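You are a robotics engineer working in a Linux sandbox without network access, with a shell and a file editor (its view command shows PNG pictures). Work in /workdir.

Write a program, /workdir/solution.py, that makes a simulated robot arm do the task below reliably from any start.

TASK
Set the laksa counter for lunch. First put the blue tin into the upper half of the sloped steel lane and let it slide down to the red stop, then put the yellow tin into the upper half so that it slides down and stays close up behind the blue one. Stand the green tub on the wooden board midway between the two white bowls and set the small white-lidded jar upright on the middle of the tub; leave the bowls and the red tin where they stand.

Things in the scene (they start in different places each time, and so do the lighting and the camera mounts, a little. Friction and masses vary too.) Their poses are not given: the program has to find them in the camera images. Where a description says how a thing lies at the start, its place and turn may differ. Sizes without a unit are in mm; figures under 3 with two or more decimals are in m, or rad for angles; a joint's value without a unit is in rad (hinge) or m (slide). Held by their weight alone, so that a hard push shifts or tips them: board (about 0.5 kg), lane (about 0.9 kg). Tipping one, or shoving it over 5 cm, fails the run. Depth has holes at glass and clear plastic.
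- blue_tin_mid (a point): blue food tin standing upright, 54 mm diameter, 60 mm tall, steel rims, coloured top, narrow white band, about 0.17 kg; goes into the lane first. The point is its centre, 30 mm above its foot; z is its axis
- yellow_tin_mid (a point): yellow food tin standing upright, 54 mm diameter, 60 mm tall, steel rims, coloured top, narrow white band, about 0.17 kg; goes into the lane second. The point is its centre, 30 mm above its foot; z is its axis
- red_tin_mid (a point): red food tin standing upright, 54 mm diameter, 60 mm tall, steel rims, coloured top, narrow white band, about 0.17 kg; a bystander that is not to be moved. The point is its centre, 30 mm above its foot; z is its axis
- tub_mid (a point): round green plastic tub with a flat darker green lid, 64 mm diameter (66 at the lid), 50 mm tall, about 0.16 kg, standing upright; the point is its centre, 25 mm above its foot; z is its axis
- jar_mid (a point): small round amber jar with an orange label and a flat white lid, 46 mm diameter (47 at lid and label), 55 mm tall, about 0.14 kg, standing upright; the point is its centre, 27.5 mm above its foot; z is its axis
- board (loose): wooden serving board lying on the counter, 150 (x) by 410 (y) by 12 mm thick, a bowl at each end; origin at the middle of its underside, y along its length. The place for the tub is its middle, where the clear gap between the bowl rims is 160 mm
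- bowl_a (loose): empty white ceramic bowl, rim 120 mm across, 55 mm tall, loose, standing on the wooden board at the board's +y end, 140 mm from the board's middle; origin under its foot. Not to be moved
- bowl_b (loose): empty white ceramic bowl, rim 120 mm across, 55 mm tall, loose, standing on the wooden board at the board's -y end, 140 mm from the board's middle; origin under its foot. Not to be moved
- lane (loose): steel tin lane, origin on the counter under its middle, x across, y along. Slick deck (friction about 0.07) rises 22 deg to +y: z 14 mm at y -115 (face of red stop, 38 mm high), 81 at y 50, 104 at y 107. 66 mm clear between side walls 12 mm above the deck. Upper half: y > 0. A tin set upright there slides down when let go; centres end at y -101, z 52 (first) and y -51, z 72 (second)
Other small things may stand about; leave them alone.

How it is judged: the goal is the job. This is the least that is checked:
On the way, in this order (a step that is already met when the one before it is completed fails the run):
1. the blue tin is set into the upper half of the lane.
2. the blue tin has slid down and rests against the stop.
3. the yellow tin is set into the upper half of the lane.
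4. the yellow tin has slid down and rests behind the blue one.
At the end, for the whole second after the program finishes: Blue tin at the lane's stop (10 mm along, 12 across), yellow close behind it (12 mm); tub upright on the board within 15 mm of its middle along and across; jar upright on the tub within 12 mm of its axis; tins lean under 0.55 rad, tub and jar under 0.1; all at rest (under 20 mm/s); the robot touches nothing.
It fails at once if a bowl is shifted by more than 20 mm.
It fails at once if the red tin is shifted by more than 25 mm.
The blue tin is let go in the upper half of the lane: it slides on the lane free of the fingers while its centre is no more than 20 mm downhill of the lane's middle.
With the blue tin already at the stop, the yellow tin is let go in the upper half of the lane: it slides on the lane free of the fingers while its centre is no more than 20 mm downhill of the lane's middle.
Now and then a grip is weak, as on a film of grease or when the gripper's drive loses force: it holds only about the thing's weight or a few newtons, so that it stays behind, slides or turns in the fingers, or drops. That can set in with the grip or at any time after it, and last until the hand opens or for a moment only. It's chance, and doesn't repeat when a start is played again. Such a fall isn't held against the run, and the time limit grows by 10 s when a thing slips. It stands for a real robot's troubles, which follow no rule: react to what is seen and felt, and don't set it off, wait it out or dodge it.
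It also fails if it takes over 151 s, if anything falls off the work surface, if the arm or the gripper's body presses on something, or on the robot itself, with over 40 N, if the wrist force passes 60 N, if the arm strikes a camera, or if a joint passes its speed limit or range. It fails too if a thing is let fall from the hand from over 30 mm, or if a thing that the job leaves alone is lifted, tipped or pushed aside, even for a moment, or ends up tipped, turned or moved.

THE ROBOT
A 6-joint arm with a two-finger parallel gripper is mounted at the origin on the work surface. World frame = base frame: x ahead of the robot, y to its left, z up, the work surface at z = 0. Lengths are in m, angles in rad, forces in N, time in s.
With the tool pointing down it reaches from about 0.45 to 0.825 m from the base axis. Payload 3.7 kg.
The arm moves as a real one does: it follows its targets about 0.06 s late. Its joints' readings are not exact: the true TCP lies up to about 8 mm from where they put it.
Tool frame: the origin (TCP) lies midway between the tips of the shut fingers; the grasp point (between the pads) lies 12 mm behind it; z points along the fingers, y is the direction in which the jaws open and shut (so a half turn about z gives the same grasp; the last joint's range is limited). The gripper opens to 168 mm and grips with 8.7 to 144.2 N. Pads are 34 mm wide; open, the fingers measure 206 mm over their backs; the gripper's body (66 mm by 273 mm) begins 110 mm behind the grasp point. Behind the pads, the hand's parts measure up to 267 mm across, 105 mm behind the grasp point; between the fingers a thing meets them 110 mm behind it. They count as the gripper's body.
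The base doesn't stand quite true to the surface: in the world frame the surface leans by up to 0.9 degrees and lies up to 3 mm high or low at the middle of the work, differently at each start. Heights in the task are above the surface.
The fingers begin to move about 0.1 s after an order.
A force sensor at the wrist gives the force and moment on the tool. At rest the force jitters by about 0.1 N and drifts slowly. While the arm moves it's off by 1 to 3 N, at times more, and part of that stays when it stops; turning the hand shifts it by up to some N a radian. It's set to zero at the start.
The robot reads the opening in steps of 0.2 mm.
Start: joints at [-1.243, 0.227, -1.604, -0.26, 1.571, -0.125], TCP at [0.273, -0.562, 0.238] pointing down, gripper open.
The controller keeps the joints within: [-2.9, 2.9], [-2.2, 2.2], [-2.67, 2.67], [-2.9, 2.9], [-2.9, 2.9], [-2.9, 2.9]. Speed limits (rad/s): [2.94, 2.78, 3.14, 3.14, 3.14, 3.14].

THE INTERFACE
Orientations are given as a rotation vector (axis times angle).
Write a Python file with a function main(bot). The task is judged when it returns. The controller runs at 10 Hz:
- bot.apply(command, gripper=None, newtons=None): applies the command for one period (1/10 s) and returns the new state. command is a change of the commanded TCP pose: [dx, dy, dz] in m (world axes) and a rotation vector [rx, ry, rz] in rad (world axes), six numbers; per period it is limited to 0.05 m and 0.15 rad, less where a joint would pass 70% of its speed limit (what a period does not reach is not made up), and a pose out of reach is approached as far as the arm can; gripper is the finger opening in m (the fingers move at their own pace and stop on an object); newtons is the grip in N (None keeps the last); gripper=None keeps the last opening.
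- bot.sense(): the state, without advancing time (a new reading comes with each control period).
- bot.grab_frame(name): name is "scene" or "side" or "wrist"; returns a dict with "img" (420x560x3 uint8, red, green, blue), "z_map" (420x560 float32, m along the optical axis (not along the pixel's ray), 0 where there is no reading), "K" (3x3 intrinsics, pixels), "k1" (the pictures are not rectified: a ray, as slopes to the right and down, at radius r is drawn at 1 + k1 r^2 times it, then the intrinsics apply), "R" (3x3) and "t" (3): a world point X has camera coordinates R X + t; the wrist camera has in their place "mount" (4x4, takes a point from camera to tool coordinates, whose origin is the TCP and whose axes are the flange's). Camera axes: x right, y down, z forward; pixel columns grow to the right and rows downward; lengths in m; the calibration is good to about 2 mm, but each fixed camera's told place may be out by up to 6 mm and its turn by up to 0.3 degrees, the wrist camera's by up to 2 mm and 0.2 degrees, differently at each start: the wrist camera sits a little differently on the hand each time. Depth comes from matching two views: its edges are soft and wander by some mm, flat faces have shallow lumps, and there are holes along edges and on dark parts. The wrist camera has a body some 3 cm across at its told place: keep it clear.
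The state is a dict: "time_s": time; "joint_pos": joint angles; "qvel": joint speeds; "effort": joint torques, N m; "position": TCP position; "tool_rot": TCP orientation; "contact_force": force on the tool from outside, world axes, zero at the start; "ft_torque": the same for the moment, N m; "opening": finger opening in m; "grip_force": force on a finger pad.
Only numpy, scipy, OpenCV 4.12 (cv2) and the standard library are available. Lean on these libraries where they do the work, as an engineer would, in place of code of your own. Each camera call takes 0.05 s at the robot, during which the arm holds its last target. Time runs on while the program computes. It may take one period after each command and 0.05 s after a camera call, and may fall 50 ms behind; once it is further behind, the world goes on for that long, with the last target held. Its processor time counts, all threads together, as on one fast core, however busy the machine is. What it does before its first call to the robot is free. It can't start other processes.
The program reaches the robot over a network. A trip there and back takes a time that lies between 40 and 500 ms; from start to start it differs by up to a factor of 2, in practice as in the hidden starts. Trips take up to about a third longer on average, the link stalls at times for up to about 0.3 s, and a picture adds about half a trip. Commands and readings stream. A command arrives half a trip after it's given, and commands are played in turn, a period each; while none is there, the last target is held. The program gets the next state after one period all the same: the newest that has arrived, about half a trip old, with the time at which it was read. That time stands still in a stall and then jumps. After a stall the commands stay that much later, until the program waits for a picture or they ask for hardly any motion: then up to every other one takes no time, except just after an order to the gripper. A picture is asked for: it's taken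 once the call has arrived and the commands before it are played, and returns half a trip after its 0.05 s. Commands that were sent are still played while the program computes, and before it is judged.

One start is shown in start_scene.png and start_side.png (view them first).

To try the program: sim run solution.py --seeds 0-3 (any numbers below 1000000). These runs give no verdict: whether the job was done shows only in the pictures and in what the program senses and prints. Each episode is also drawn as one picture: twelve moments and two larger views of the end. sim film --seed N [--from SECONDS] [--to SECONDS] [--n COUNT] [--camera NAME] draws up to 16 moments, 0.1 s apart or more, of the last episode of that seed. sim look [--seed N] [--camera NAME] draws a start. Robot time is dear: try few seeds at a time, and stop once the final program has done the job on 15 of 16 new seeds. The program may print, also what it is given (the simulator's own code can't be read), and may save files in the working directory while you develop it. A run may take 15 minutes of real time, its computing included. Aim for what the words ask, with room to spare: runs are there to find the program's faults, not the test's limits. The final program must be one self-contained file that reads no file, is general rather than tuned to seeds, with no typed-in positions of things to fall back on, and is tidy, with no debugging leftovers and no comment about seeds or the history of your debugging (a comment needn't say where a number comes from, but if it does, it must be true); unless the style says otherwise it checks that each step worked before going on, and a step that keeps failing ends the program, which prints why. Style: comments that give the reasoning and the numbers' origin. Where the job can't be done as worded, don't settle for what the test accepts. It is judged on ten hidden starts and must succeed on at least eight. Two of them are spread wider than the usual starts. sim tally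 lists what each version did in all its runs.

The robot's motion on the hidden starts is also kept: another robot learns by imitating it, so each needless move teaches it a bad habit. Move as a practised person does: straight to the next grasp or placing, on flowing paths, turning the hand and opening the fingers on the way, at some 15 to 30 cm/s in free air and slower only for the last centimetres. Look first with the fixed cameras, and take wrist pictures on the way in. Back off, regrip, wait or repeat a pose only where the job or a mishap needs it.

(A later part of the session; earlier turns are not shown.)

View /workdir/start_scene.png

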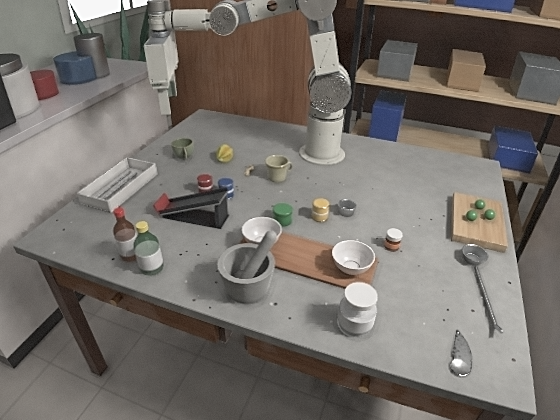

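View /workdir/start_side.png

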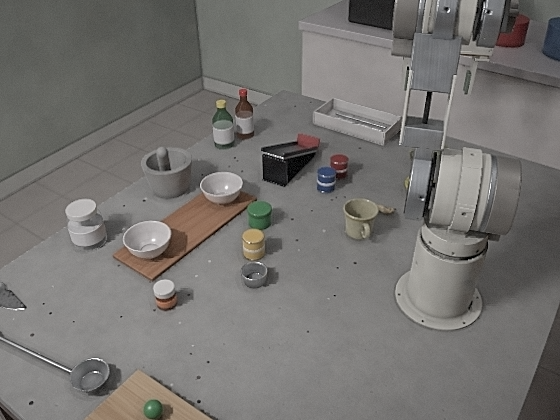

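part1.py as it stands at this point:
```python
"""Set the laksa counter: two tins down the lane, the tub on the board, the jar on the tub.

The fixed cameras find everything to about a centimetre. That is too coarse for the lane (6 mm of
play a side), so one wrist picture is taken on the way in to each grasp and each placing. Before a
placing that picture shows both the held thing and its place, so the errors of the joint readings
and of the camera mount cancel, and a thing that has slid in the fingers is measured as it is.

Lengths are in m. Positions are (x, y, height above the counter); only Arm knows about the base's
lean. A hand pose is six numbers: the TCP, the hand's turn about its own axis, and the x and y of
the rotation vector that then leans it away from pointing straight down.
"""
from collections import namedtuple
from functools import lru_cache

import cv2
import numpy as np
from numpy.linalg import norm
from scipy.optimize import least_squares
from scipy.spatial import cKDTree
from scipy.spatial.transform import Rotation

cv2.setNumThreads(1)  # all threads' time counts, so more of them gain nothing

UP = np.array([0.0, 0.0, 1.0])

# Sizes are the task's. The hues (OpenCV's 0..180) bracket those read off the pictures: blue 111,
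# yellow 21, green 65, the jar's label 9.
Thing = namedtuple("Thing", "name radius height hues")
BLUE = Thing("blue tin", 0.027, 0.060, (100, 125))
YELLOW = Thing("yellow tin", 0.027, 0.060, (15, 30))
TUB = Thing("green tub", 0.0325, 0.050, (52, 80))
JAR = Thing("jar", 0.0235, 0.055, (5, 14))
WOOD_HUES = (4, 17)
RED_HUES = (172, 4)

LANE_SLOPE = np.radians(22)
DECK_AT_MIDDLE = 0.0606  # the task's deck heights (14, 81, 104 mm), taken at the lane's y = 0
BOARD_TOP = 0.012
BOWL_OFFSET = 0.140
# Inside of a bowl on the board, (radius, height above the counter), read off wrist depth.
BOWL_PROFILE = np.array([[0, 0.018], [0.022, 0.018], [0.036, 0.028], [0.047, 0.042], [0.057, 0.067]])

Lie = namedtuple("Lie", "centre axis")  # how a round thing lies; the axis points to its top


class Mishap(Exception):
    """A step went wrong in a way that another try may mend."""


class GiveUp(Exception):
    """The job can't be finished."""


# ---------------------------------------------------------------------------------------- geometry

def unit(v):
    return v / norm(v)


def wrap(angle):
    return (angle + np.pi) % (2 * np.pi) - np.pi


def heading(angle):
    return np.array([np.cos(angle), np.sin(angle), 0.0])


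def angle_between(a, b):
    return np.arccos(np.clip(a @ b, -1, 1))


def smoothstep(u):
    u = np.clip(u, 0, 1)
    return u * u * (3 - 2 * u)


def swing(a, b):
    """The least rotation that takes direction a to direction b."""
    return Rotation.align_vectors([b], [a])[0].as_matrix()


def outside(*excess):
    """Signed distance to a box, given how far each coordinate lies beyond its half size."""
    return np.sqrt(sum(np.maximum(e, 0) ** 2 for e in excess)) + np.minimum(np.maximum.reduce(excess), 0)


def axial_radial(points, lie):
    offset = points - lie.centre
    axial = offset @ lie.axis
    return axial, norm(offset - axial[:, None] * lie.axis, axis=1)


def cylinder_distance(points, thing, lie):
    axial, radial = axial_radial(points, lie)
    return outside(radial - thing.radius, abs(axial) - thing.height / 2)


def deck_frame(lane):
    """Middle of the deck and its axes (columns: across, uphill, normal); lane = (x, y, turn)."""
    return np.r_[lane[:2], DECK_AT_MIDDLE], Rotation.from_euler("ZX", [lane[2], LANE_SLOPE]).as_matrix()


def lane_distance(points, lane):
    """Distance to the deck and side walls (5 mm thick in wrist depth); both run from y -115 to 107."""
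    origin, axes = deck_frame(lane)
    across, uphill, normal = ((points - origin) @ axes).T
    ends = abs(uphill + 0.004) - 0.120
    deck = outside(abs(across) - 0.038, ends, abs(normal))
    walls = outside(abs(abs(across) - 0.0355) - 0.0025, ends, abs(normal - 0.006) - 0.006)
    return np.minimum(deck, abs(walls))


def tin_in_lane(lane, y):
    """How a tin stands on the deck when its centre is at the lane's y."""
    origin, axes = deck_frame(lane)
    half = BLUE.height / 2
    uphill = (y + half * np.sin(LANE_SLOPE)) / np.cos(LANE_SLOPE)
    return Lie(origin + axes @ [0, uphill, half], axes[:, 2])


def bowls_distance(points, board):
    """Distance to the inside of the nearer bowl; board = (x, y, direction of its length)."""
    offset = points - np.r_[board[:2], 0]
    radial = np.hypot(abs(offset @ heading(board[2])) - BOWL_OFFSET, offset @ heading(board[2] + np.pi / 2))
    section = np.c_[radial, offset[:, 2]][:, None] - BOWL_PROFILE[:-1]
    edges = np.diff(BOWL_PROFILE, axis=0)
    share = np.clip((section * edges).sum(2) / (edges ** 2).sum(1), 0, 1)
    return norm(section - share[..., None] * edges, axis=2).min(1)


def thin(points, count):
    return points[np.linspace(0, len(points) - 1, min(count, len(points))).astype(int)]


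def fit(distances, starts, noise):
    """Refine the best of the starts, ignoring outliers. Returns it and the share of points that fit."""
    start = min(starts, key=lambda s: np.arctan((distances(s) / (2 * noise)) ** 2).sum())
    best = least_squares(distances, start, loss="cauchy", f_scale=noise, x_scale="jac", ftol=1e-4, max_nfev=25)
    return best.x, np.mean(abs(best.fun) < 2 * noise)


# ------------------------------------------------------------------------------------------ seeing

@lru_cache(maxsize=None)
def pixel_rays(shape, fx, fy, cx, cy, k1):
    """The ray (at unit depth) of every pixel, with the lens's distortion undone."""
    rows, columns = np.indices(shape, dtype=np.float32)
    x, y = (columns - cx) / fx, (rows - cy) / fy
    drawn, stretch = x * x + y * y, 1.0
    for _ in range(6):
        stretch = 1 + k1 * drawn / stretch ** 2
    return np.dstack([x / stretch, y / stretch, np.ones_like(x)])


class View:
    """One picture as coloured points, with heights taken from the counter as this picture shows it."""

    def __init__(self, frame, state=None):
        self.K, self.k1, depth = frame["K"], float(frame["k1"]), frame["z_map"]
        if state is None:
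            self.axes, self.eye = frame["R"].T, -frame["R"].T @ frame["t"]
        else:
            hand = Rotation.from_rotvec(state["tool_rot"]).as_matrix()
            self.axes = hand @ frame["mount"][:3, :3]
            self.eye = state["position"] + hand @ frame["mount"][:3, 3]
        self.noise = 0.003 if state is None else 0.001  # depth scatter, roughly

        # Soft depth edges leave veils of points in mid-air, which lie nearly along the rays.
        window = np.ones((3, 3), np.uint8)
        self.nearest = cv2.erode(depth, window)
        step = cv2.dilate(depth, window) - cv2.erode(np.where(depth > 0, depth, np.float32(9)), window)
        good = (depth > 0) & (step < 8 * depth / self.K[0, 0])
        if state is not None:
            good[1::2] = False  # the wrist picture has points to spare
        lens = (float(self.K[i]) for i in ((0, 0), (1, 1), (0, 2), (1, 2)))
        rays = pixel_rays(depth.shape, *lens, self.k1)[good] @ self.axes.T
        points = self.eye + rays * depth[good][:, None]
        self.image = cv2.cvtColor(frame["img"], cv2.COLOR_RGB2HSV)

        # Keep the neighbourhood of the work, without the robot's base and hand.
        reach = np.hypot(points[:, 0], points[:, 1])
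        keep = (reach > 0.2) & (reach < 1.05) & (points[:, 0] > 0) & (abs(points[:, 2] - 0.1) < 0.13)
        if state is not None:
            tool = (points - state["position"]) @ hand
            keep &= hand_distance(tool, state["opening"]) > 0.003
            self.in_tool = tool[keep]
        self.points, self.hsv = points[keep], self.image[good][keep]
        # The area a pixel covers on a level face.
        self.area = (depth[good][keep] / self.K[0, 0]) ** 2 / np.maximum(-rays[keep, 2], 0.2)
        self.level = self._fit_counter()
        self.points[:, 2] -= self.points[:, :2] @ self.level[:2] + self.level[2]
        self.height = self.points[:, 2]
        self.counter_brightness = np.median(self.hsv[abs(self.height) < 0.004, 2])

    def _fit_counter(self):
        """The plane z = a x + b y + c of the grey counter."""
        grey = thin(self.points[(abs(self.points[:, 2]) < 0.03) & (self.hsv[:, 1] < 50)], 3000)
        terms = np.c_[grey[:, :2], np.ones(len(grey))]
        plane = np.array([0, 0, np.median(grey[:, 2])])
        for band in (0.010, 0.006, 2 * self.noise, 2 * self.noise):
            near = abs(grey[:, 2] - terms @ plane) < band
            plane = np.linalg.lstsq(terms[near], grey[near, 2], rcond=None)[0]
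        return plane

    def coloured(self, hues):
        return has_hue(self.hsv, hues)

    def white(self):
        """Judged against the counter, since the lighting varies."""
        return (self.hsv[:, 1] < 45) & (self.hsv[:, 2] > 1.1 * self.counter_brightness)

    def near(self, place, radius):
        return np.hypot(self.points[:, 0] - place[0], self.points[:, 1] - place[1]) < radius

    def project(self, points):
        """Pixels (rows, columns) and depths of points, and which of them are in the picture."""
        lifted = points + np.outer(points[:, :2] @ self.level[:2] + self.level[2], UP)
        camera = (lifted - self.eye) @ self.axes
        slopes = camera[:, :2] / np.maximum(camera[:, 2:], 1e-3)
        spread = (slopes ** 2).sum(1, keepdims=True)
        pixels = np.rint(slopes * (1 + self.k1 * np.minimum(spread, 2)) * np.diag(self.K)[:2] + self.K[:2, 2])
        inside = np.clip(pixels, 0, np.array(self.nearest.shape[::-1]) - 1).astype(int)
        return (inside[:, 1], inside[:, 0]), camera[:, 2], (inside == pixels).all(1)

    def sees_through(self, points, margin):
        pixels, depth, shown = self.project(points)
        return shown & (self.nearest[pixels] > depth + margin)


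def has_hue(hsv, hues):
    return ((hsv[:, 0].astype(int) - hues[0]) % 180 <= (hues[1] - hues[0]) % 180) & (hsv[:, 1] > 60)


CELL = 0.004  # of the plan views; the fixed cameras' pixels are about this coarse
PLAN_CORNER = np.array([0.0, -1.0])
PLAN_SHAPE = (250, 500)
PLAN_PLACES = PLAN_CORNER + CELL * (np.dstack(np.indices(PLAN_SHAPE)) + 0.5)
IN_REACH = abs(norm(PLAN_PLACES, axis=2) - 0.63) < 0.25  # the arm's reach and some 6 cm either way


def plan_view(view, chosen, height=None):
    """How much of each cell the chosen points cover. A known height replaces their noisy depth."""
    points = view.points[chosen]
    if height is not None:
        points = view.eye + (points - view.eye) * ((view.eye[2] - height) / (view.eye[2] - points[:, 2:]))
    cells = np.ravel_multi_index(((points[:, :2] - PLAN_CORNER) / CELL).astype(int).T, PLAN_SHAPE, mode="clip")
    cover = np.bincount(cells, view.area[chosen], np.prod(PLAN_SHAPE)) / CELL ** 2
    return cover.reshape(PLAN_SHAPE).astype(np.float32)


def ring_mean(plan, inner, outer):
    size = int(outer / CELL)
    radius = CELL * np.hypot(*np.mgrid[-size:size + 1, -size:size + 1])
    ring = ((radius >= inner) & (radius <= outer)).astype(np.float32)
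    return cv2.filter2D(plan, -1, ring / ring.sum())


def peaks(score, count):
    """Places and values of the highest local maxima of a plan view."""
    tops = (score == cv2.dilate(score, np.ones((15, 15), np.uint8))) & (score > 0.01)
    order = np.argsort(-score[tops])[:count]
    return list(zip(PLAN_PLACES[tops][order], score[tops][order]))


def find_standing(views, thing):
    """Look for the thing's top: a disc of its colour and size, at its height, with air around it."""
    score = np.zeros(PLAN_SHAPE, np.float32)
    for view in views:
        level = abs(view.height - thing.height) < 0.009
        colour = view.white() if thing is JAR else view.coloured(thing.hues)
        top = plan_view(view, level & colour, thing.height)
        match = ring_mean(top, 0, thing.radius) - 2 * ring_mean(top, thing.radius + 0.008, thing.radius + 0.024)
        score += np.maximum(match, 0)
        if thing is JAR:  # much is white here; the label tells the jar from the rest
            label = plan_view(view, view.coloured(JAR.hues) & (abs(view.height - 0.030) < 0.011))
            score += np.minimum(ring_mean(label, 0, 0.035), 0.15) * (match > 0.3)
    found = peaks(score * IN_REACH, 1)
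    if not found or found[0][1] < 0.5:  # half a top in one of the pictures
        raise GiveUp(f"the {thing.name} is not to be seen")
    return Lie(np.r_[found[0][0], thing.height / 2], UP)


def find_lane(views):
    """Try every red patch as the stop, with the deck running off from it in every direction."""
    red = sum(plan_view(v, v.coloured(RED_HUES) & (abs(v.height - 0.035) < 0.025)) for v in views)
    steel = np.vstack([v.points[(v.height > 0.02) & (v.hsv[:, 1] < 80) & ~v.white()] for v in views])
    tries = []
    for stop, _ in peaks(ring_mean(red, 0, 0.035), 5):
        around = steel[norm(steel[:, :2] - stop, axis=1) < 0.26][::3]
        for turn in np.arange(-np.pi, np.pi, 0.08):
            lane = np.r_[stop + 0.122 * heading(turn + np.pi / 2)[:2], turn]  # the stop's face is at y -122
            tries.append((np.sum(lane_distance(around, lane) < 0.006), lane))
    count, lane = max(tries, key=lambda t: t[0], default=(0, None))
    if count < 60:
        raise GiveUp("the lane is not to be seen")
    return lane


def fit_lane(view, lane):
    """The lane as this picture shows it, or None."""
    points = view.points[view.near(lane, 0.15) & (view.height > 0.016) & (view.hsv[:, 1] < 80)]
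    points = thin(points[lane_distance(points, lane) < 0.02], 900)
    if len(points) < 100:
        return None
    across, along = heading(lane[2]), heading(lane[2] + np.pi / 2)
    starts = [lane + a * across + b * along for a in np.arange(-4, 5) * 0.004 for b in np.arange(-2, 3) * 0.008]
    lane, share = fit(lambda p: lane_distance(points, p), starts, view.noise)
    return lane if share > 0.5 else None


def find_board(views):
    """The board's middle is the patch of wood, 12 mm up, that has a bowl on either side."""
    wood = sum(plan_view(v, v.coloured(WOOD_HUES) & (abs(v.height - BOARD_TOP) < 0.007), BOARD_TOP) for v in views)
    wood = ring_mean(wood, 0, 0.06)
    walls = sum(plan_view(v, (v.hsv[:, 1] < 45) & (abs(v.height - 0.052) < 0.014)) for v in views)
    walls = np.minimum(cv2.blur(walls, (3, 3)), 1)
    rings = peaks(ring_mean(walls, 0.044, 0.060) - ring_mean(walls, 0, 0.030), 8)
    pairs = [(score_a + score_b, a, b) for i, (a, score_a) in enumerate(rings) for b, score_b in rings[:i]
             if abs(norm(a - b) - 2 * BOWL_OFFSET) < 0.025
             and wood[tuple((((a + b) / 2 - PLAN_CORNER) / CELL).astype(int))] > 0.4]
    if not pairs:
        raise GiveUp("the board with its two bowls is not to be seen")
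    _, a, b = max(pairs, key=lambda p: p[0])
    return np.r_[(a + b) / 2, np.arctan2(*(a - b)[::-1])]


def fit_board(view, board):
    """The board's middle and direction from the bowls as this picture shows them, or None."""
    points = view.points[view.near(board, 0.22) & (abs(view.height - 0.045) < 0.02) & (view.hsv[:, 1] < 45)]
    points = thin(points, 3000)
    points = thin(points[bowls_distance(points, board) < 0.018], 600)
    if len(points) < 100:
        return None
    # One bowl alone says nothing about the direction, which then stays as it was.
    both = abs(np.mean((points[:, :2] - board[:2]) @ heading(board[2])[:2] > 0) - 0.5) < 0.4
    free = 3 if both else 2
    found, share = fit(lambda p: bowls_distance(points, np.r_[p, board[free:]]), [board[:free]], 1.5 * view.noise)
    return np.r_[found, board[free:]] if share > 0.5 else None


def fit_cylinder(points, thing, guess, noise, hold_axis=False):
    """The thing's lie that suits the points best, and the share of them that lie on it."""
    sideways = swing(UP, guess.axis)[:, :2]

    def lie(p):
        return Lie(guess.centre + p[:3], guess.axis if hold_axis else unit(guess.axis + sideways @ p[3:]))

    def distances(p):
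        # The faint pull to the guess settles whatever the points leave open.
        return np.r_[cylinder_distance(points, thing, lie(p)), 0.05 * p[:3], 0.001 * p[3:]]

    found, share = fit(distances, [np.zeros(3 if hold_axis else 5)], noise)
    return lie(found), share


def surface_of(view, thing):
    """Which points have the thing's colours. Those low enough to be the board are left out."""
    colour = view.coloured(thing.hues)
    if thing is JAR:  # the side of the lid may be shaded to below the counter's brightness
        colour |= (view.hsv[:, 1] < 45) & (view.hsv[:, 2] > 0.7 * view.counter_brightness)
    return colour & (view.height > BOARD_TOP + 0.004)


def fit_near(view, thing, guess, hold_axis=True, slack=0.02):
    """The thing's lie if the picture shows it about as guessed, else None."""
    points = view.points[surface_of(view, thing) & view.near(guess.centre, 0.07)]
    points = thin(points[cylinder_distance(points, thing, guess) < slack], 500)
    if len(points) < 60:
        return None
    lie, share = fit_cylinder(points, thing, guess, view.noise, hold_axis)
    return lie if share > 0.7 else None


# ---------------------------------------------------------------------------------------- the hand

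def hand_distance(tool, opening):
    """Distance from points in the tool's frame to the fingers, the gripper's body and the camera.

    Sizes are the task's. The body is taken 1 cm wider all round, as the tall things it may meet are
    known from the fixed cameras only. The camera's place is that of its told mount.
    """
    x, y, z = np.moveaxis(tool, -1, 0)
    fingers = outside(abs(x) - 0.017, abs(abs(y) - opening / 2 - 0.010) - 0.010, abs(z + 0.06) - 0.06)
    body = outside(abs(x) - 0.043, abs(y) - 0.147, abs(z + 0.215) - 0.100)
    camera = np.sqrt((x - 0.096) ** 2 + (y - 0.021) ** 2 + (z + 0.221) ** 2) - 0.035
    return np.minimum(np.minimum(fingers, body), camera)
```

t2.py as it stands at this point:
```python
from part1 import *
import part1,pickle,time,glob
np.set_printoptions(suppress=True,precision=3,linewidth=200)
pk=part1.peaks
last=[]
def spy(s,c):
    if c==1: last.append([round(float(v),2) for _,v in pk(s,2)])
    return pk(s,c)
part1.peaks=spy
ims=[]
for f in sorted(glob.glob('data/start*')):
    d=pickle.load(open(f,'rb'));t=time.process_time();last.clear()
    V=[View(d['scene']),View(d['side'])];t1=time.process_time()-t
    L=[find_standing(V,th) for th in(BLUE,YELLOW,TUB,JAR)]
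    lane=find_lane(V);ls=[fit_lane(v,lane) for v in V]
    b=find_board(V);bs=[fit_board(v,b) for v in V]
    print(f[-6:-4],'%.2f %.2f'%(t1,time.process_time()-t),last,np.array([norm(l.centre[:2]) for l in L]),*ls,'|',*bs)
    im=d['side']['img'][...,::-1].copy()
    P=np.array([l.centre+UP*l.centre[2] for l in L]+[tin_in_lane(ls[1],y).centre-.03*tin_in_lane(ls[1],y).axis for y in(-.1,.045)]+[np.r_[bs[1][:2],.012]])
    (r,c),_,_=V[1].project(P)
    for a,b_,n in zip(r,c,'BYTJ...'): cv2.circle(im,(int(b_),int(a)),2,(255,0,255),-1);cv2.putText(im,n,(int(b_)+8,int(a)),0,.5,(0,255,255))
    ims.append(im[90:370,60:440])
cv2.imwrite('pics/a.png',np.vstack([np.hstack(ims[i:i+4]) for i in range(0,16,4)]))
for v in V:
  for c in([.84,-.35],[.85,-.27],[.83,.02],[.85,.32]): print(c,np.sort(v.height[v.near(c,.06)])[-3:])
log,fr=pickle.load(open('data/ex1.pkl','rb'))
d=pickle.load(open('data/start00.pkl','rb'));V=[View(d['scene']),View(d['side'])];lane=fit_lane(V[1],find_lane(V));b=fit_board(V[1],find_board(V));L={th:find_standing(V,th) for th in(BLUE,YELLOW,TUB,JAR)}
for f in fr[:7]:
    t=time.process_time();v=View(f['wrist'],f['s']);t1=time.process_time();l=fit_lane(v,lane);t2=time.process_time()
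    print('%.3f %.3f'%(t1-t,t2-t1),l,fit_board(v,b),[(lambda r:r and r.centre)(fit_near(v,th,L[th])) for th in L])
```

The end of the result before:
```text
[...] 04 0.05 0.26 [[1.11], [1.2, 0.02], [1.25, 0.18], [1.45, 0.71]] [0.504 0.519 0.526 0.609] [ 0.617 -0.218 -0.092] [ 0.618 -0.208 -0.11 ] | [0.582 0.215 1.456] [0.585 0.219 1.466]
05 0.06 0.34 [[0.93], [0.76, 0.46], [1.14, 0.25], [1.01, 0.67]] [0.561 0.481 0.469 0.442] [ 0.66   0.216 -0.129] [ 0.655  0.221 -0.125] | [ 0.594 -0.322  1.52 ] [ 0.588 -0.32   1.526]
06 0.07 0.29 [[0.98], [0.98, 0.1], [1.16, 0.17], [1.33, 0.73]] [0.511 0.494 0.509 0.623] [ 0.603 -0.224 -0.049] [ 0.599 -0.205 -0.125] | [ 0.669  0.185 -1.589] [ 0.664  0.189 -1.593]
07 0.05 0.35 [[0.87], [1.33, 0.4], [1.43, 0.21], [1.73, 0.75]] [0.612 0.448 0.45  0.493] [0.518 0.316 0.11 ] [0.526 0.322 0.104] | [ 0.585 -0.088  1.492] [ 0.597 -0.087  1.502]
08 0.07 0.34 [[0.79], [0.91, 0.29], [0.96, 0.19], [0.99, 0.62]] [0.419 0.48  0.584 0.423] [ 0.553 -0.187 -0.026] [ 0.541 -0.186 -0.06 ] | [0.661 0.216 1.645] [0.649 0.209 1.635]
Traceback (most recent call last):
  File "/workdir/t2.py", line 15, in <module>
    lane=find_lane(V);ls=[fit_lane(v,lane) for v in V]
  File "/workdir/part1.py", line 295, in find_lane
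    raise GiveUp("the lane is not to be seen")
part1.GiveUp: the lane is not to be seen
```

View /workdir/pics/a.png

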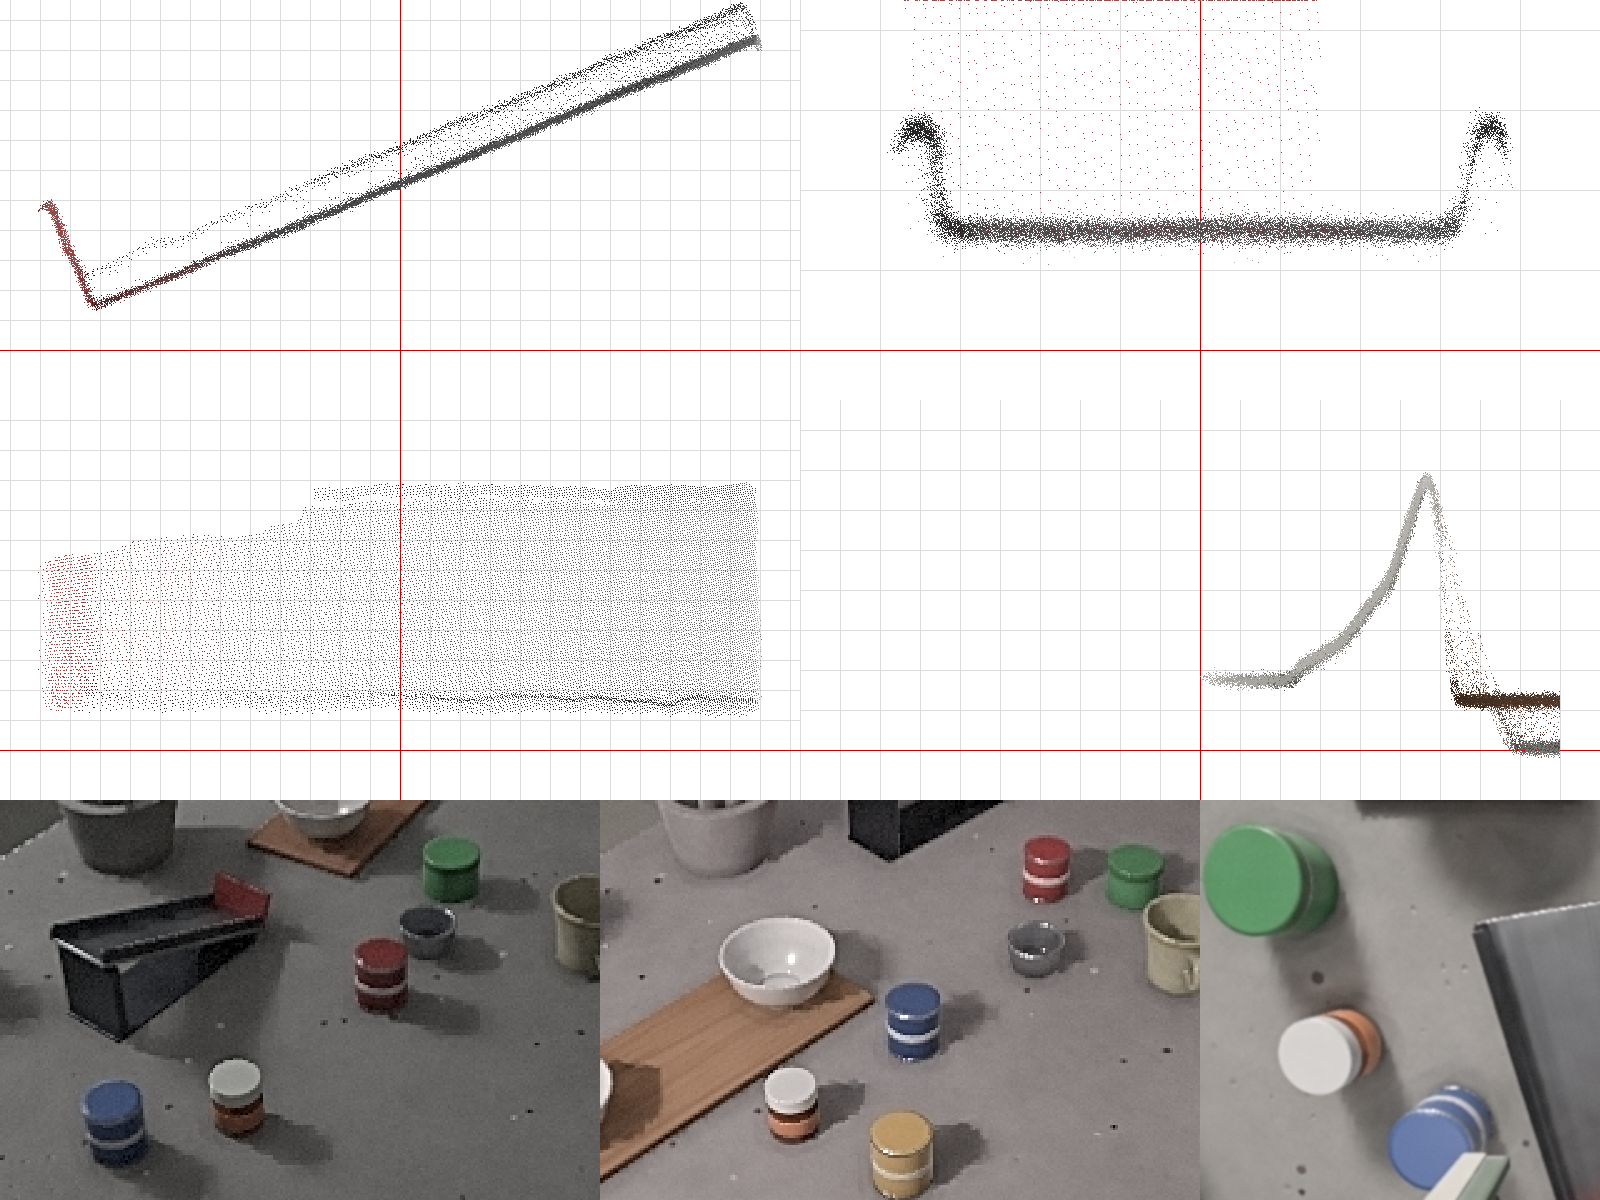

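```bash
cd /workdir; cat > t3.py <<'E'
from part1 import *
import part1,pickle,time,glob
np.set_printoptions(suppress=True,precision=2,linewidth=200)
pk=part1.peaks
last=[]
def spy(s,c):
    if c==1: last.append(' '.join('%s %.2f'%(p,v) for p,v in pk(s,2)))
    return pk(s,c)
part1.peaks=spy
for f in sorted(glob.glob('data/start*')):
    d=pickle.load(open(f,'rb'));last.clear()
    V=[View(d['scene']),View(d['side'])]
    L=[find_standing(V,th) for th in(YELLOW,JAR)]
    red = sum(plan_view(v, v.coloured(RED_HUES) & (abs(v.height - 0.035) < 0.025)) for v in V)
    print(f[-6:-4],last,' '.join('%s %.2f'%(p,v) for p,v in pk(ring_mean(red,0,.035),5)))
    print('     ',*[np.median(v.hsv[v.near(c,.03)&(v.height>.03)&(v.hsv[:,1]>50)],0) for v in V for c in(L[0].centre,L[1].centre,[.2,-.34])])
d=pickle.load(open('data/start09.pkl','rb'));o=[]
for n,(r,c) in(('scene',(230,280)),('side',(190,90))):
    z=d[n]['z_map'][r:r+100,c:c+140]
    o.append(np.hstack([d[n]['img'][r:r+100,c:c+140,::-1],cv2.applyColorMap(np.clip((z-np.median(z))*500+128,0,255).astype('u1'),cv2.COLORMAP_TURBO)]))
cv2.imwrite('pics/a.png',cv2.resize(np.vstack(o),None,fx=4,fy=4,interpolation=0))
E
python3 t3.py 2>/dev/null
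```

View /workdir/pics/a.png

```text
00 ['[ 0.53 -0.31] 1.31 [ 0.21 -0.37] 0.13', '[ 0.46 -0.1 ] 1.54 [ 0.84 -0.25] 0.80'] [ 0.63 -0.26] 1.76 [0.44 0.33] 1.14 [0.44 0.34] 1.14 [0.44 0.33] 1.14 [0.44 0.33] 1.14
      [ 22.  87. 167.] [nan nan nan] [ 23.  108.  163.5] [ 21.  99. 153.] [nan nan nan] [nan nan nan]
01 ['[ 0.51 -0.4 ] 0.84 [ 0.21 -0.36] 0.13', '[0.43 0.29] 1.42 [ 0.65 -0.19] 0.78'] [0.62 0.05] 1.41 [0.41 0.07] 1.36
      [ 23.   94.  184.5] [  9.5  93.5 187. ] [ 23.  125.  143.5] [ 22.  98. 107.] [ 9. 54. 90.] [nan nan nan]
02 ['[0.33 0.31] 1.27 [ 0.2  -0.37] 0.09', '[0.45 0.32] 1.56 [0.53 0.17] 0.57'] [ 0.67 -0.3 ] 1.73 [ 0.47 -0.14] 1.57 [ 0.47 -0.14] 1.57 [ 0.47 -0.15] 1.57 [ 0.48 -0.15] 1.57
      [ 17. 102. 180.] [  9.  54. 141.] [ 23. 115. 173.] [ 17. 106. 183.] [  8.  54. 150.] [nan nan nan]
03 ['[0.35 0.27] 1.09 [ 0.21 -0.36] 0.03', '[0.55 0.11] 1.38 [ 0.57 -0.37] 0.73'] [0.65 0.06] 1.55 [ 0.43 -0.08] 1.37
      [ 18.  99. 198.] [10. 67. 87.] [ 23.  122.5 167. ] [ 18. 103. 176.] [nan nan nan] [nan nan nan]
04 ['[ 0.5  -0.15] 1.20 [ 0.2  -0.52] 0.02', '[0.45 0.41] 1.45 [ 0.85 -0.24] 0.71'] [ 0.61 -0.33] 1.75 [ 0.4  -0.18] 1.31
      [ 19.  95. 171.] [  8.  56. 109.] [ 22.  116.5 162.5] [ 18.  98. 153.] [nan nan nan] [nan nan nan]
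05 ['[ 0.47 -0.1 ] 0.76 [ 0.22 -0.37] 0.46', '[ 0.41 -0.15] 1.01 [ 0.61 -0.23] 0.67'] [0.64 0.1 ] 1.57 [ 0.42 -0.34] 1.57
      [ 22.   95.  182.5] [nan nan nan] [ 23. 114. 160.] [ 22.  97. 191.] [  7. 172.  77.] [nan nan nan]
06 ['[0.49 0.09] 0.98 [ 0.23 -0.37] 0.10', '[0.42 0.46] 1.33 [ 0.84 -0.25] 0.73'] [ 0.59 -0.34] 1.77 [0.41 0.21] 1.23
      [ 18.  97. 190.] [nan nan nan] [ 22.  109.5  99. ] [ 18. 107. 159.] [  8.  53. 152.] [nan nan nan]
07 ['[ 0.43 -0.11] 1.33 [ 0.21 -0.37] 0.40', '[0.3  0.39] 1.73 [ 0.85 -0.24] 0.75'] [0.4  0.08] 1.47 [0.41 0.08] 1.47 [0.41 0.08] 1.47 [0.53 0.21] 1.36
      [ 19.  96. 158.] [nan nan nan] [ 23.  111.5 167.5] [ 20.  95. 156.] [  9. 103. 120.] [nan nan nan]
08 ['[0.47 0.08] 0.91 [ 0.22 -0.36] 0.29', '[ 0.35 -0.24] 0.99 [ 0.83 -0.25] 0.62'] [ 0.55 -0.31] 1.66 [0.43 0.36] 1.18
      [ 21.   91.5 189. ] [nan nan nan] [ 23.  111.5 177. ] [ 20.   95.5 192. ] [nan nan nan] [nan nan nan]
09 ['[ 0.49 -0.43] 1.07 [ 0.21 -0.36] 0.36', '[0.46 0.24] 1.52 [ 0.85 -0.23] 0.62'] [ 0.45 -0.19] 1.47 [ 0.45 -0.19] 1.47 [ 0.45 -0.19] 1.47 [ 0.45 -0.19] 1.47 [ 0.45 -0.19] 1.47
      [ 19.  97. 180.] [  8.5  80.5 140. ] [ 22.5 113.5 185. ] [ 18.  91. 173.] [nan nan nan] [nan nan nan]
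10 ['[0.33 0.4 ] 1.08 [ 0.21 -0.36] 0.01', '[ 0.44 -0.37] 1.18 [ 0.84 -0.24] 0.58'] [ 0.63 -0.26] 1.46 [ 0.41 -0.23] 1.26 [ 0.41 -0.23] 1.26
      [ 23.  85. 196.] [nan nan nan] [ 23.  111.5 170. ] [ 22.  90. 185.] [nan nan nan] [nan nan nan]
11 ['[0.37 0.41] 1.27 [ 0.21 -0.37] 0.06', '[0.43 0.04] 1.43 [0.53 0.24] 0.61'] [ 0.64 -0.4 ] 1.75 [ 0.4  -0.19] 1.31
      [ 19.  99. 210.] [ 10.  54. 104.] [ 22. 124. 179.] [ 18.  93. 217.] [  8. 120. 147.] [nan nan nan]
12 ['[0.47 0.31] 1.39 [ 0.21 -0.36] 0.41', '[ 0.55 -0.42] 1.48 [ 0.59 -0.34] 0.74'] [ 0.46 -0.19] 1.64 [0.57 0.16] 1.36
      [ 21.  97. 179.] [  9.  85. 120.] [ 23. 116. 140.] [ 20.  103.  178.5] [ 9. 57. 89.] [nan nan nan]
13 ['[0.45 0.19] 1.17 [ 0.22 -0.37] 0.28', '[ 0.42 -0.34] 1.38 [ 0.6 -0.4] 0.65'] [0.47 0.07] 1.67 [0.64 0.04] 1.16
      [ 21.  93. 183.] [nan nan nan] [ 24. 118. 164.] [ 19.  102.  171.5] [nan nan nan] [nan nan nan]
14 ['[0.49 0.23] 1.37 [ 0.21 -0.37] 0.05', '[0.45 0.33] 1.38 [ 0.59 -0.29] 0.79'] [0.4  0.04] 1.44 [0.63 0.15] 1.28
      [ 19.  89. 186.] [  8.   68.5 160.5] [ 23. 120. 157.] [ 18.  107.5 155. ] [ 7. 56. 98.] [nan nan nan]
15 ['[ 0.53 -0.34] 1.25 [ 0.21 -0.37] 0.22', '[0.36 0.43] 1.42 [0.64 0.16] 0.50'] [ 0.65 -0.35] 1.68 [ 0.41 -0.18] 1.36
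      [ 22.  95. 176.] [  8. 119. 141.] [ 23. 125. 152.] [ 21.  97. 153.] [  9.  54. 109.] [nan nan nan]
```

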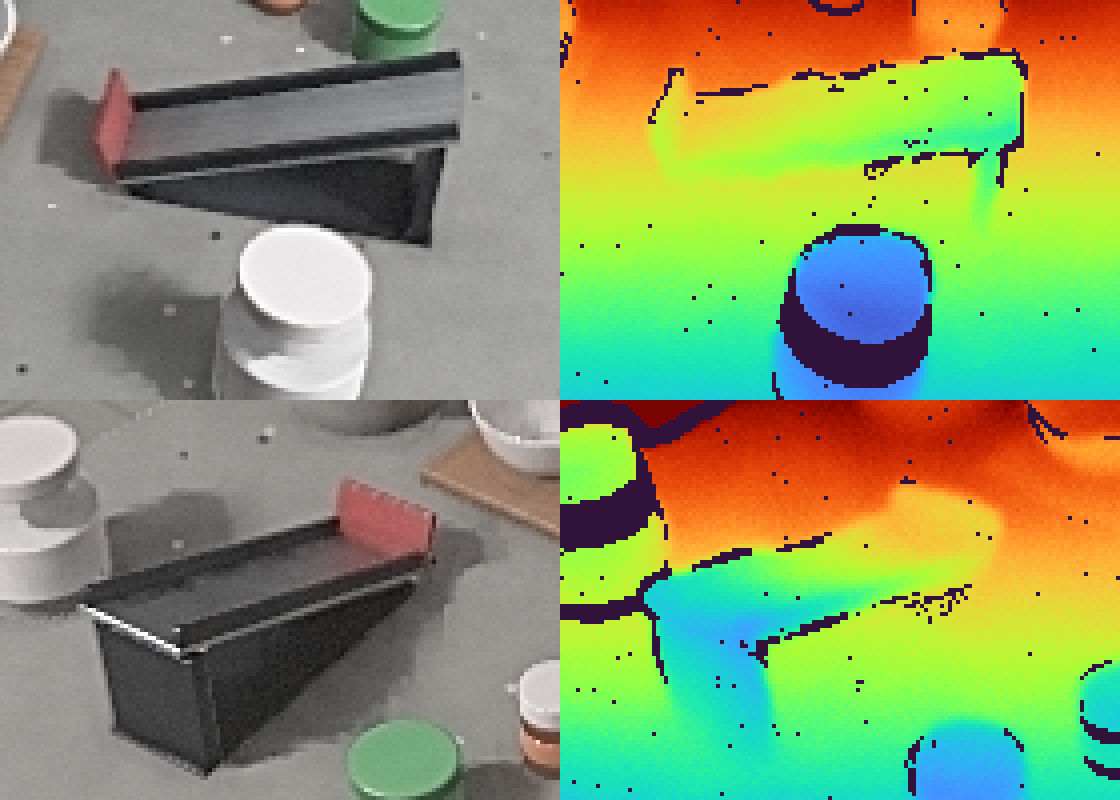

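```bash
cd /workdir; python3 - <<'E'
s=open('part1.py').read()
a=s.index('def peaks(');b=s.index('def find_lane(')
s=s[:a]+'''def peaks(score, count):
    """Places and values of the highest points of a plan view, at least 5 cm apart."""
    score, found = score.astype(np.float32), []
    while len(found) < count and score.max() > 0.05:
        _, value, _, (column, row) = cv2.minMaxLoc(score)
        found.append((PLAN_PLACES[row, column], value))
        cv2.circle(score, (column, row), int(0.05 / CELL), 0, -1)
    return found


def side_matches(view, thing, place):
    """Whether the side turned to the camera shows a tin's white band, the label or the tub's green."""
    front = np.r_[place + thing.radius * unit(view.eye[:2] - place), 0]
    colour = has_hue(view.colours_at(front + np.outer(np.linspace(0.008, 0.048, 15), UP)), thing.hues)
    if thing in (BLUE, YELLOW):
        return colour[:4].any() and not colour[4:12].all() and colour[12:].any()
    return colour.mean() > 0.4


def find_standing(views, thing, board):
    """Look for the thing's top: a disc of its colour and size, at its height, with air around it.

    Returns the likely places, the best first. Nothing starts on the board, which rules out the bowls.
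    """
    score = np.zeros(PLAN_SHAPE, np.float32)
    for view in views:
        colour = view.white() if thing is JAR else view.coloured(thing.hues)
        top = plan_view(view, colour & (abs(view.height - thing.height) < 0.009), thing.height)
        above = plan_view(view, view.height > thing.height + 0.02)
        around = ring_mean(top, thing.radius + 0.008, thing.radius + 0.024)
        score += np.maximum(ring_mean(top - above, 0, thing.radius) - 2 * around, 0)
    ranked = [(value + 0.4 * sum(side_matches(v, thing, place) for v in views), place)
              for place, value in peaks(score * IN_REACH, 8) if not over_board(place, board)]
    ranked.sort(key=lambda r: -r[0])
    found = [Lie(np.r_[place, thing.height / 2], UP) for value, place in ranked if value > 0.4]
    if not found:
        raise GiveUp(f"the {thing.name} is not to be seen")
    return found


'''+s[b:]
s=s.replace('''    def sees_through(''','''    def colours_at(self, points):
        return self.image[self.project(points)[0]]

    def sees_through(''')
s=s.replace('''def thin(''','''def over_board(place, board):
    offset = np.r_[place[:2] - board[:2], 0]
    return abs(offset @ heading(board[2])) < 0.205 and abs(offset @ heading(board[2] + np.pi / 2)) < 0.075


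def thin(''')
open('part1.py','w').write(s)
s=open('t2.py').read()
s=s.replace("L=[find_standing(V,th) for th in(BLUE,YELLOW,TUB,JAR)]","b=find_board(V);L=[find_standing(V,th,b) for th in(BLUE,YELLOW,TUB,JAR)];last[:]=[[int(sum(side_matches(v,th,c.centre[:2]) for v in V)) for c in l] for l,th in zip(L,(BLUE,YELLOW,TUB,JAR))];L=[l[0] for l in L]").replace("th:find_standing(V,th)","th:find_standing(V,th,b)[0]")
open('t2.py','w').write(s)
E
OMP_NUM_THREADS=1 OPENBLAS_NUM_THREADS=1 python3 t2.py
```

View /workdir/pics/a.png

```text
00 0.06 0.28 [[0], [2], [2], [2, 0]] [0.549 0.615 0.438 0.468] [ 0.624 -0.144  0.072] [ 0.631 -0.125  0.055] | [0.581 0.248 1.451] [0.586 0.249 1.449]
01 0.05 0.28 [[2], [1], [2, 1], [2]] [0.626 0.644 0.483 0.518] [ 0.625  0.171 -0.023] [ 0.622  0.173 -0.045] | [ 0.662 -0.278 -1.472] [ 0.658 -0.28  -1.452]
02 0.04 0.31 [[1], [2], [1], [2, 0]] [0.462 0.453 0.437 0.553] [ 0.679 -0.19  -0.109] [ 0.692 -0.178 -0.169] | [ 0.59   0.327 -1.67 ] [ 0.6    0.33  -1.674]
03 0.05 0.34 [[2], [2], [2], [2, 0]] [0.515 0.44  0.588 0.561] [ 0.659  0.173 -0.082] [ 0.655  0.175 -0.089] | [ 0.592 -0.19   1.598] [ 0.589 -0.189  1.587]
04 0.06 0.41 [[2], [2], [2], [2, 0]] [0.504 0.519 0.526 0.609] [ 0.617 -0.218 -0.092] [ 0.618 -0.208 -0.11 ] | [0.582 0.215 1.456] [0.585 0.219 1.466]
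05 0.08 0.47 [[2], [1, 0], [2], [1]] [0.561 0.481 0.469 0.442] [ 0.66   0.216 -0.129] [ 0.655  0.221 -0.125] | [ 0.594 -0.322  1.52 ] [ 0.588 -0.32   1.526]
06 0.07 0.47 [[1], [1], [1, 1], [2, 0, 0]] [0.511 0.494 0.509 0.623] [ 0.603 -0.224 -0.049] [ 0.599 -0.205 -0.125] | [ 0.669  0.185 -1.589] [ 0.664  0.189 -1.593]
07 0.08 0.50 [[1], [2], [2, 1], [2, 0]] [0.612 0.448 0.45  0.493] [0.518 0.316 0.11 ] [0.526 0.322 0.104] | [ 0.585 -0.088  1.492] [ 0.597 -0.087  1.502]
08 0.08 0.45 [[2], [2], [1], [2, 0, 0]] [0.419 0.48  0.584 0.422] [ 0.553 -0.187 -0.026] [ 0.541 -0.186 -0.06 ] | [0.661 0.216 1.645] [0.649 0.209 1.635]
09 0.08 0.50 [[2], [2], [2, 1], [2, 0]] [0.514 0.652 0.596 0.52 ] [0.661 0.285 0.118] [0.664 0.284 0.112] | [ 0.662 -0.13   1.64 ] [ 0.671 -0.125  1.649]
10 0.08 0.45 [[2], [2], [0], [2, 0]] [0.527 0.52  0.456 0.571] [ 0.616 -0.141  0.106] [ 0.613 -0.134  0.074] | [ 0.636  0.28  -1.66 ] [ 0.633  0.282 -1.648]
11 0.08 0.41 [[2], [2], [1, 1], [2, 0]] [0.51  0.553 0.601 0.432] [ 0.646 -0.286 -0.106] [ 0.654 -0.27  -0.104] | [ 0.57   0.112 -1.672] [ 0.574  0.119 -1.686]
12 0.06 0.43 [[1], [1, 0], [2, 1, 1], [2]] [0.488 0.56  0.464 0.688] [ 0.576  0.277 -0.104] [ 0.577  0.283 -0.114] | [ 0.6   -0.161  1.502] [ 0.608 -0.154  1.502]
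13 0.08 0.49 [[2], [2], [2], [2, 0]] [0.567 0.488 0.452 0.538] [ 0.67   0.149 -0.163] [ 0.666  0.149 -0.176] | [ 0.595 -0.208  1.503] [ 0.597 -0.214  1.497]
14 0.07 0.46 [[2], [2], [2, 1], [2]] [0.442 0.541 0.457 0.558] [0.617 0.265 0.071] [0.62  0.266 0.072] | [ 0.565 -0.103  1.667] [ 0.574 -0.108  1.659]
15 0.08 0.43 [[2], [2], [2], [2]] [0.529 0.625 0.553 0.556] [ 0.658 -0.23  -0.031] [ 0.656 -0.22  -0.059] | [ 0.626  0.345 -1.676] [ 0.627  0.344 -1.684]
[0.84, -0.35] [0.169 0.169 0.17 ]
[0.85, -0.27] [0.163 0.164 0.164]
[0.83, 0.02] [0.176 0.177 0.178]
[0.85, 0.32] [0.115 0.116 0.117]
[0.84, -0.35] [0.148 0.15  0.156]
[0.85, -0.27] [0.152 0.152 0.156]
[0.83, 0.02] [0.137 0.141 0.153]
[0.85, 0.32] [0.114 0.115 0.115]
0.034 0.015 [ 0.638 -0.139  0.075] None [None, array([ 0.539, -0.314,  0.03 ]), None, None]
0.027 0.015 [ 0.635 -0.135  0.081] None [array([ 0.529, -0.162,  0.03 ]), array([ 0.538, -0.312,  0.03 ]), array([0.441, 0.01 , 0.025]), array([ 0.464, -0.1  ,  0.028])]
0.033 0.012 [ 0.637 -0.137  0.082] None [array([ 0.532, -0.166,  0.031]), array([ 0.539, -0.313,  0.029]), array([0.443, 0.008, 0.025]), array([ 0.466, -0.101,  0.028])]
0.032 0.022 [ 0.638 -0.135  0.076] [0.592 0.253 1.449] [array([ 0.526, -0.158,  0.031]), None, array([0.444, 0.011, 0.025]), array([ 0.466, -0.099,  0.028])]
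0.029 0.016 [ 0.633 -0.14   0.059] [0.59  0.25  1.449] [array([ 0.527, -0.167,  0.03 ]), array([ 0.533, -0.315,  0.03 ]), array([0.441, 0.008, 0.025]), array([ 0.464, -0.102,  0.028])]
0.031 0.002 None [0.588 0.255 1.449] [None, None, None, None]
0.033 0.013 [ 0.634 -0.135  0.086] [0.587 0.255 1.459] [None, None, None, None]
```

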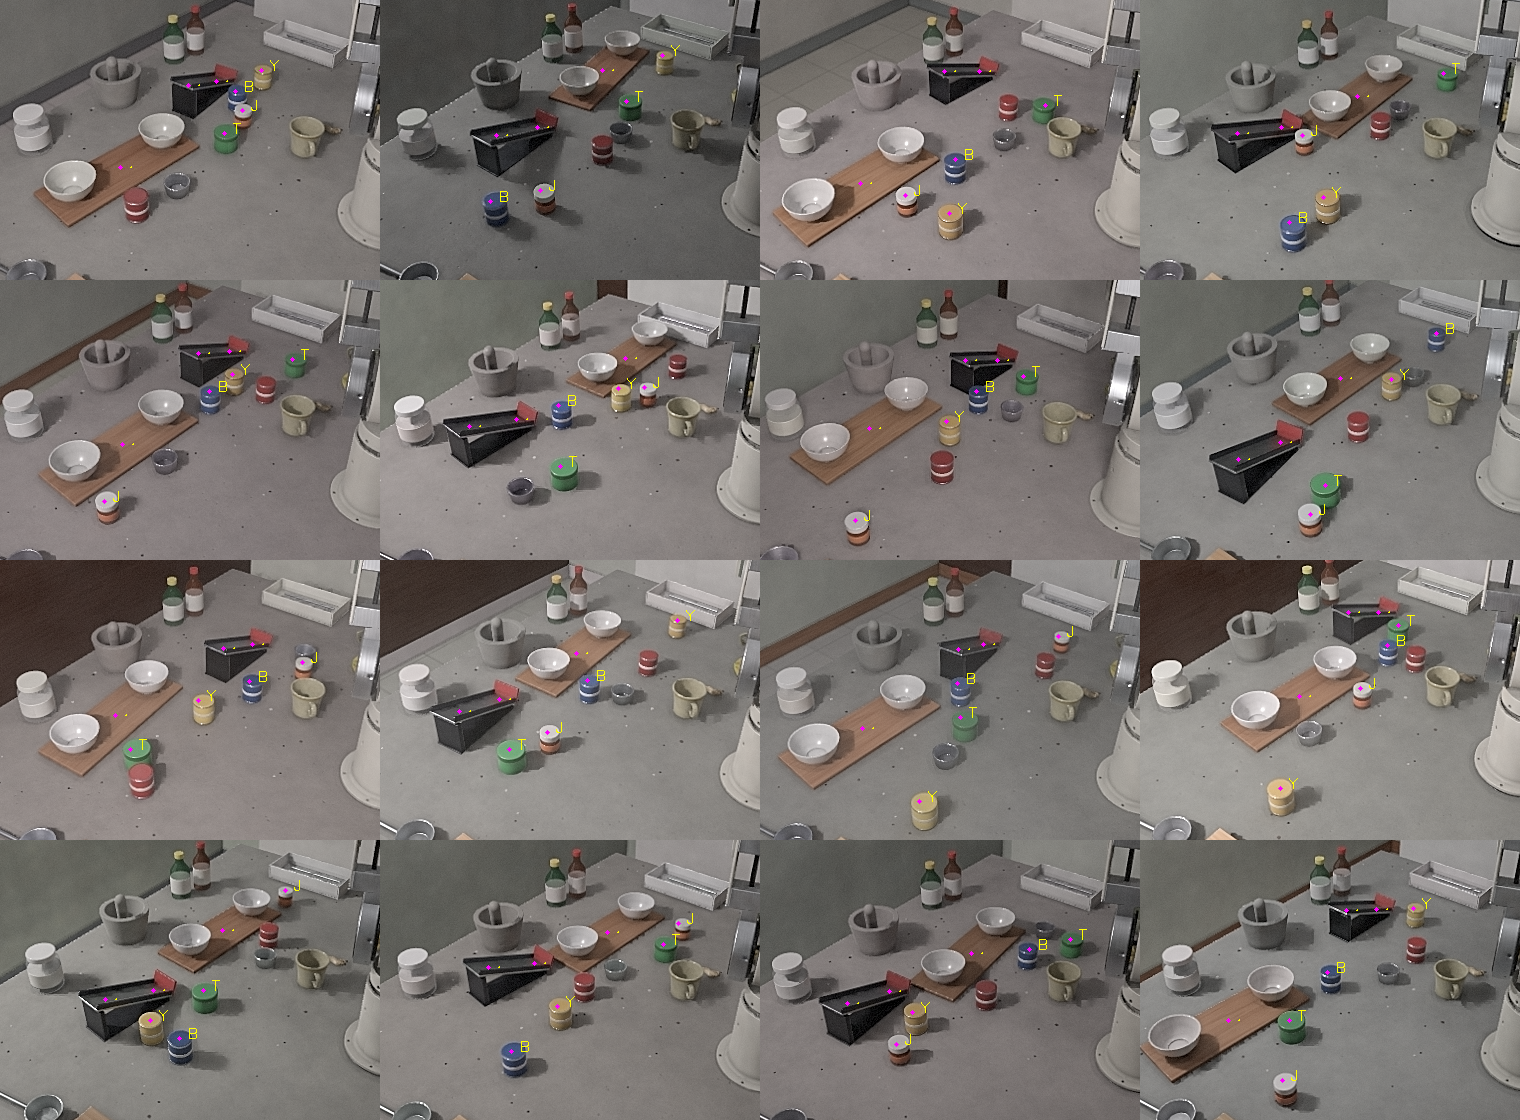

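```bash
cd /workdir; ls; wc -l part1.py; cat > t4.py <<'E'
from part1 import *
import part1,pickle,glob
np.set_printoptions(suppress=True,precision=2,linewidth=220)
for f in sorted(glob.glob('data/start*')):
    d=pickle.load(open(f,'rb'))
    V=[View(d['scene']),View(d['side'])];b=find_board(V);o=[]
    for th in(BLUE,YELLOW,TUB,JAR):
        l=find_standing(V,th,b)
        o+=[np.median(v.hsv[v.near(l[0].centre,.016)&(v.height>.04)],0).astype(int) for v in V]
    w=View(d['wrist'],d['s'])
    print(f[-6:-4],*o,'wood',*[np.median(v.hsv[v.near(b,.04)],0).astype(int) for v in V],'tab',*[np.median(v.hsv[abs(v.height)<.003],0).astype(int) for v in V+[w]])
E
python3 t4.py; sim tally
```

```text
cap.py
data
ex1.py
kin.py
part1.py
pics
start_scene.png
start_side.png
t1.py
t2.py
t3.py
viz.py
409 part1.py
00 [111  89 125] [111 111 111] [ 22  91 170] [ 21 103 153] [ 64  80 134] [ 65  88 116] [ 60   1 196] [  6   8 170] wood [ 11  88 148] [ 10 102 132] tab [ 24   6 138] [ 11  15 128] [ 15  15 165]
01 [110 116 126] [111 106 110] [ 23 100 177] [ 22  95 139] [ 64  88 129] [ 65  91 105] [ 43  10 185] [ 38   7 150] wood [ 11  94 141] [ 10  96 116] tab [ 30   6 127] [15  7 98] [ 15  10 159]
02 [111 103 113] [112 103 119] [ 18 104 192] [ 17 112 185] [ 63  81 116] [ 64  85 113] [ 10   5 220] [  4   9 199] wood [ 12  98 161] [ 12  97 159] tab [  0  10 144] [  3  16 142] [  0  12 167]
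03 [110 119 142] [112  92 139] [ 19 109 212] [ 18 106 178] [ 64  87 136] [ 65  92 116] [ 30   8 219] [ 24   7 177] wood [ 13  91 128] [ 12  89 111] tab [ 27  14 157] [ 24   9 134] [ 20  14 160]
04 [111  95 126] [111 104 116] [ 19  98 172] [ 18 105 154] [ 62  74 118] [ 64  78 106] [ 10   3 228] [  0   5 188] wood [ 11  87 157] [ 11  89 138] tab [  4  14 143] [  0  16 130] [  0  15 170]
05 [111 106 132] [111 120 145] [ 22 105 184] [ 22 103 191] [ 65  89 142] [ 66  88 153] [ 10   4 188] [  0   4 189] wood [ 12  96 114] [ 11  94 129] tab [ 11  14 135] [  8  14 141] [ 10  19 162]
06 [112  89 111] [111 118  87] [ 19 104 202] [ 19 114 158] [ 64  78 135] [ 65  91 107] [ 10   4 229] [  0   9 174] wood [ 12  87 162] [ 12  98 126] tab [  8  15 145] [  4  18 123] [  6  18 174]
07 [111  85 106] [111  73 104] [ 19 103 185] [ 20 102 157] [ 65  82 162] [ 66  93 142] [ 12   4 222] [150   1 189] wood [ 11  91 123] [ 11  94 107] tab [ 17  12 149] [ 15   8 133] [ 17  11 158]
08 [111  91 120] [112  94 114] [ 22 104 213] [ 20 102 191] [ 65  87 175] [ 64  75 159] [ 27  11 200] [ 15  14 179] wood [ 12  83 159] [ 11  84 149] tab [ 15  14 141] [  8  19 142] [ 11  18 157]
09 [111 101 145] [112  91 147] [ 19 100 181] [ 18  95 177] [ 65  94 179] [ 64  82 171] [  8   3 227] [  4  10 210] wood [ 12  88 159] [ 11  86 160] tab [ 30   6 150] [ 15  12 147] [ 19  13 158]
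10 [111  95 142] [111  91 125] [ 25  95 229] [ 22  90 185] [ 65  74 148] [ 64  62 124] [  8   1 193] [  6   5 172] wood [ 11  86 176] [ 11  86 151] tab [ 30   5 137] [ 15  10 127] [ 19  15 163]
11 [112 103 127] [112  99 138] [ 20 106 220] [ 19  97 219] [ 65  84 139] [ 65  81 143] [ 20   8 218] [ 17  10 202] wood [ 11 102 151] [ 11  90 162] tab [ 24   9 143] [ 20  11 148] [ 25  10 158]
12 [110  92 103] [110 110 114] [ 21 109 180] [ 21 109 183] [ 65  84 129] [ 66  91 133] [ 23   7 165] [ 12   6 171] wood [ 12  96 122] [ 11  95 131] tab [ 26  12 133] [ 20  13 131] [ 21  13 161]
13 [110 120 131] [111 117 130] [ 21 104 188] [ 19 107 176] [ 65  86 133] [ 65  86 124] [ 30   1 191] [  0   5 170] wood [ 12  90 138] [ 11  95 132] tab [ 21  10 141] [ 13  16 131] [ 14  18 163]
14 [112  82 109] [112 101  90] [ 19 101 194] [ 19 112 159] [ 62  75 124] [ 64  90 103] [ 12   6 213] [  6   8 170] wood [ 12  84 131] [ 11  94 106] tab [ 10  13 153] [  4  16 121] [  9  15 169]
15 [111 107 117] [110 116 115] [ 22  99 177] [ 22 100 167] [ 66  91 136] [ 65  86 134] [165   5 209] [173   5 188] wood [ 11  93 153] [ 12  91 148] tab [ 30   2 135] [ 20   5 127] [ 20   5 156]
version 1, cap.py: 1 runs, on seeds 0; peak wrist force 0 N, highest fall 0 mm, largest shift of a thing to be left alone 0 mm
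version 2, cap.py: 15 runs, on seeds 1-15; peak wrist force 0 N, highest fall 0 mm, largest shift of a thing to be left alone 0 mm
version 3, ex1.py: 1 runs, on seeds 0; peak wrist force 6 N, highest fall 0 mm, largest shift of a thing to be left alone 0 mm
The program as it stands hasn't run.
```

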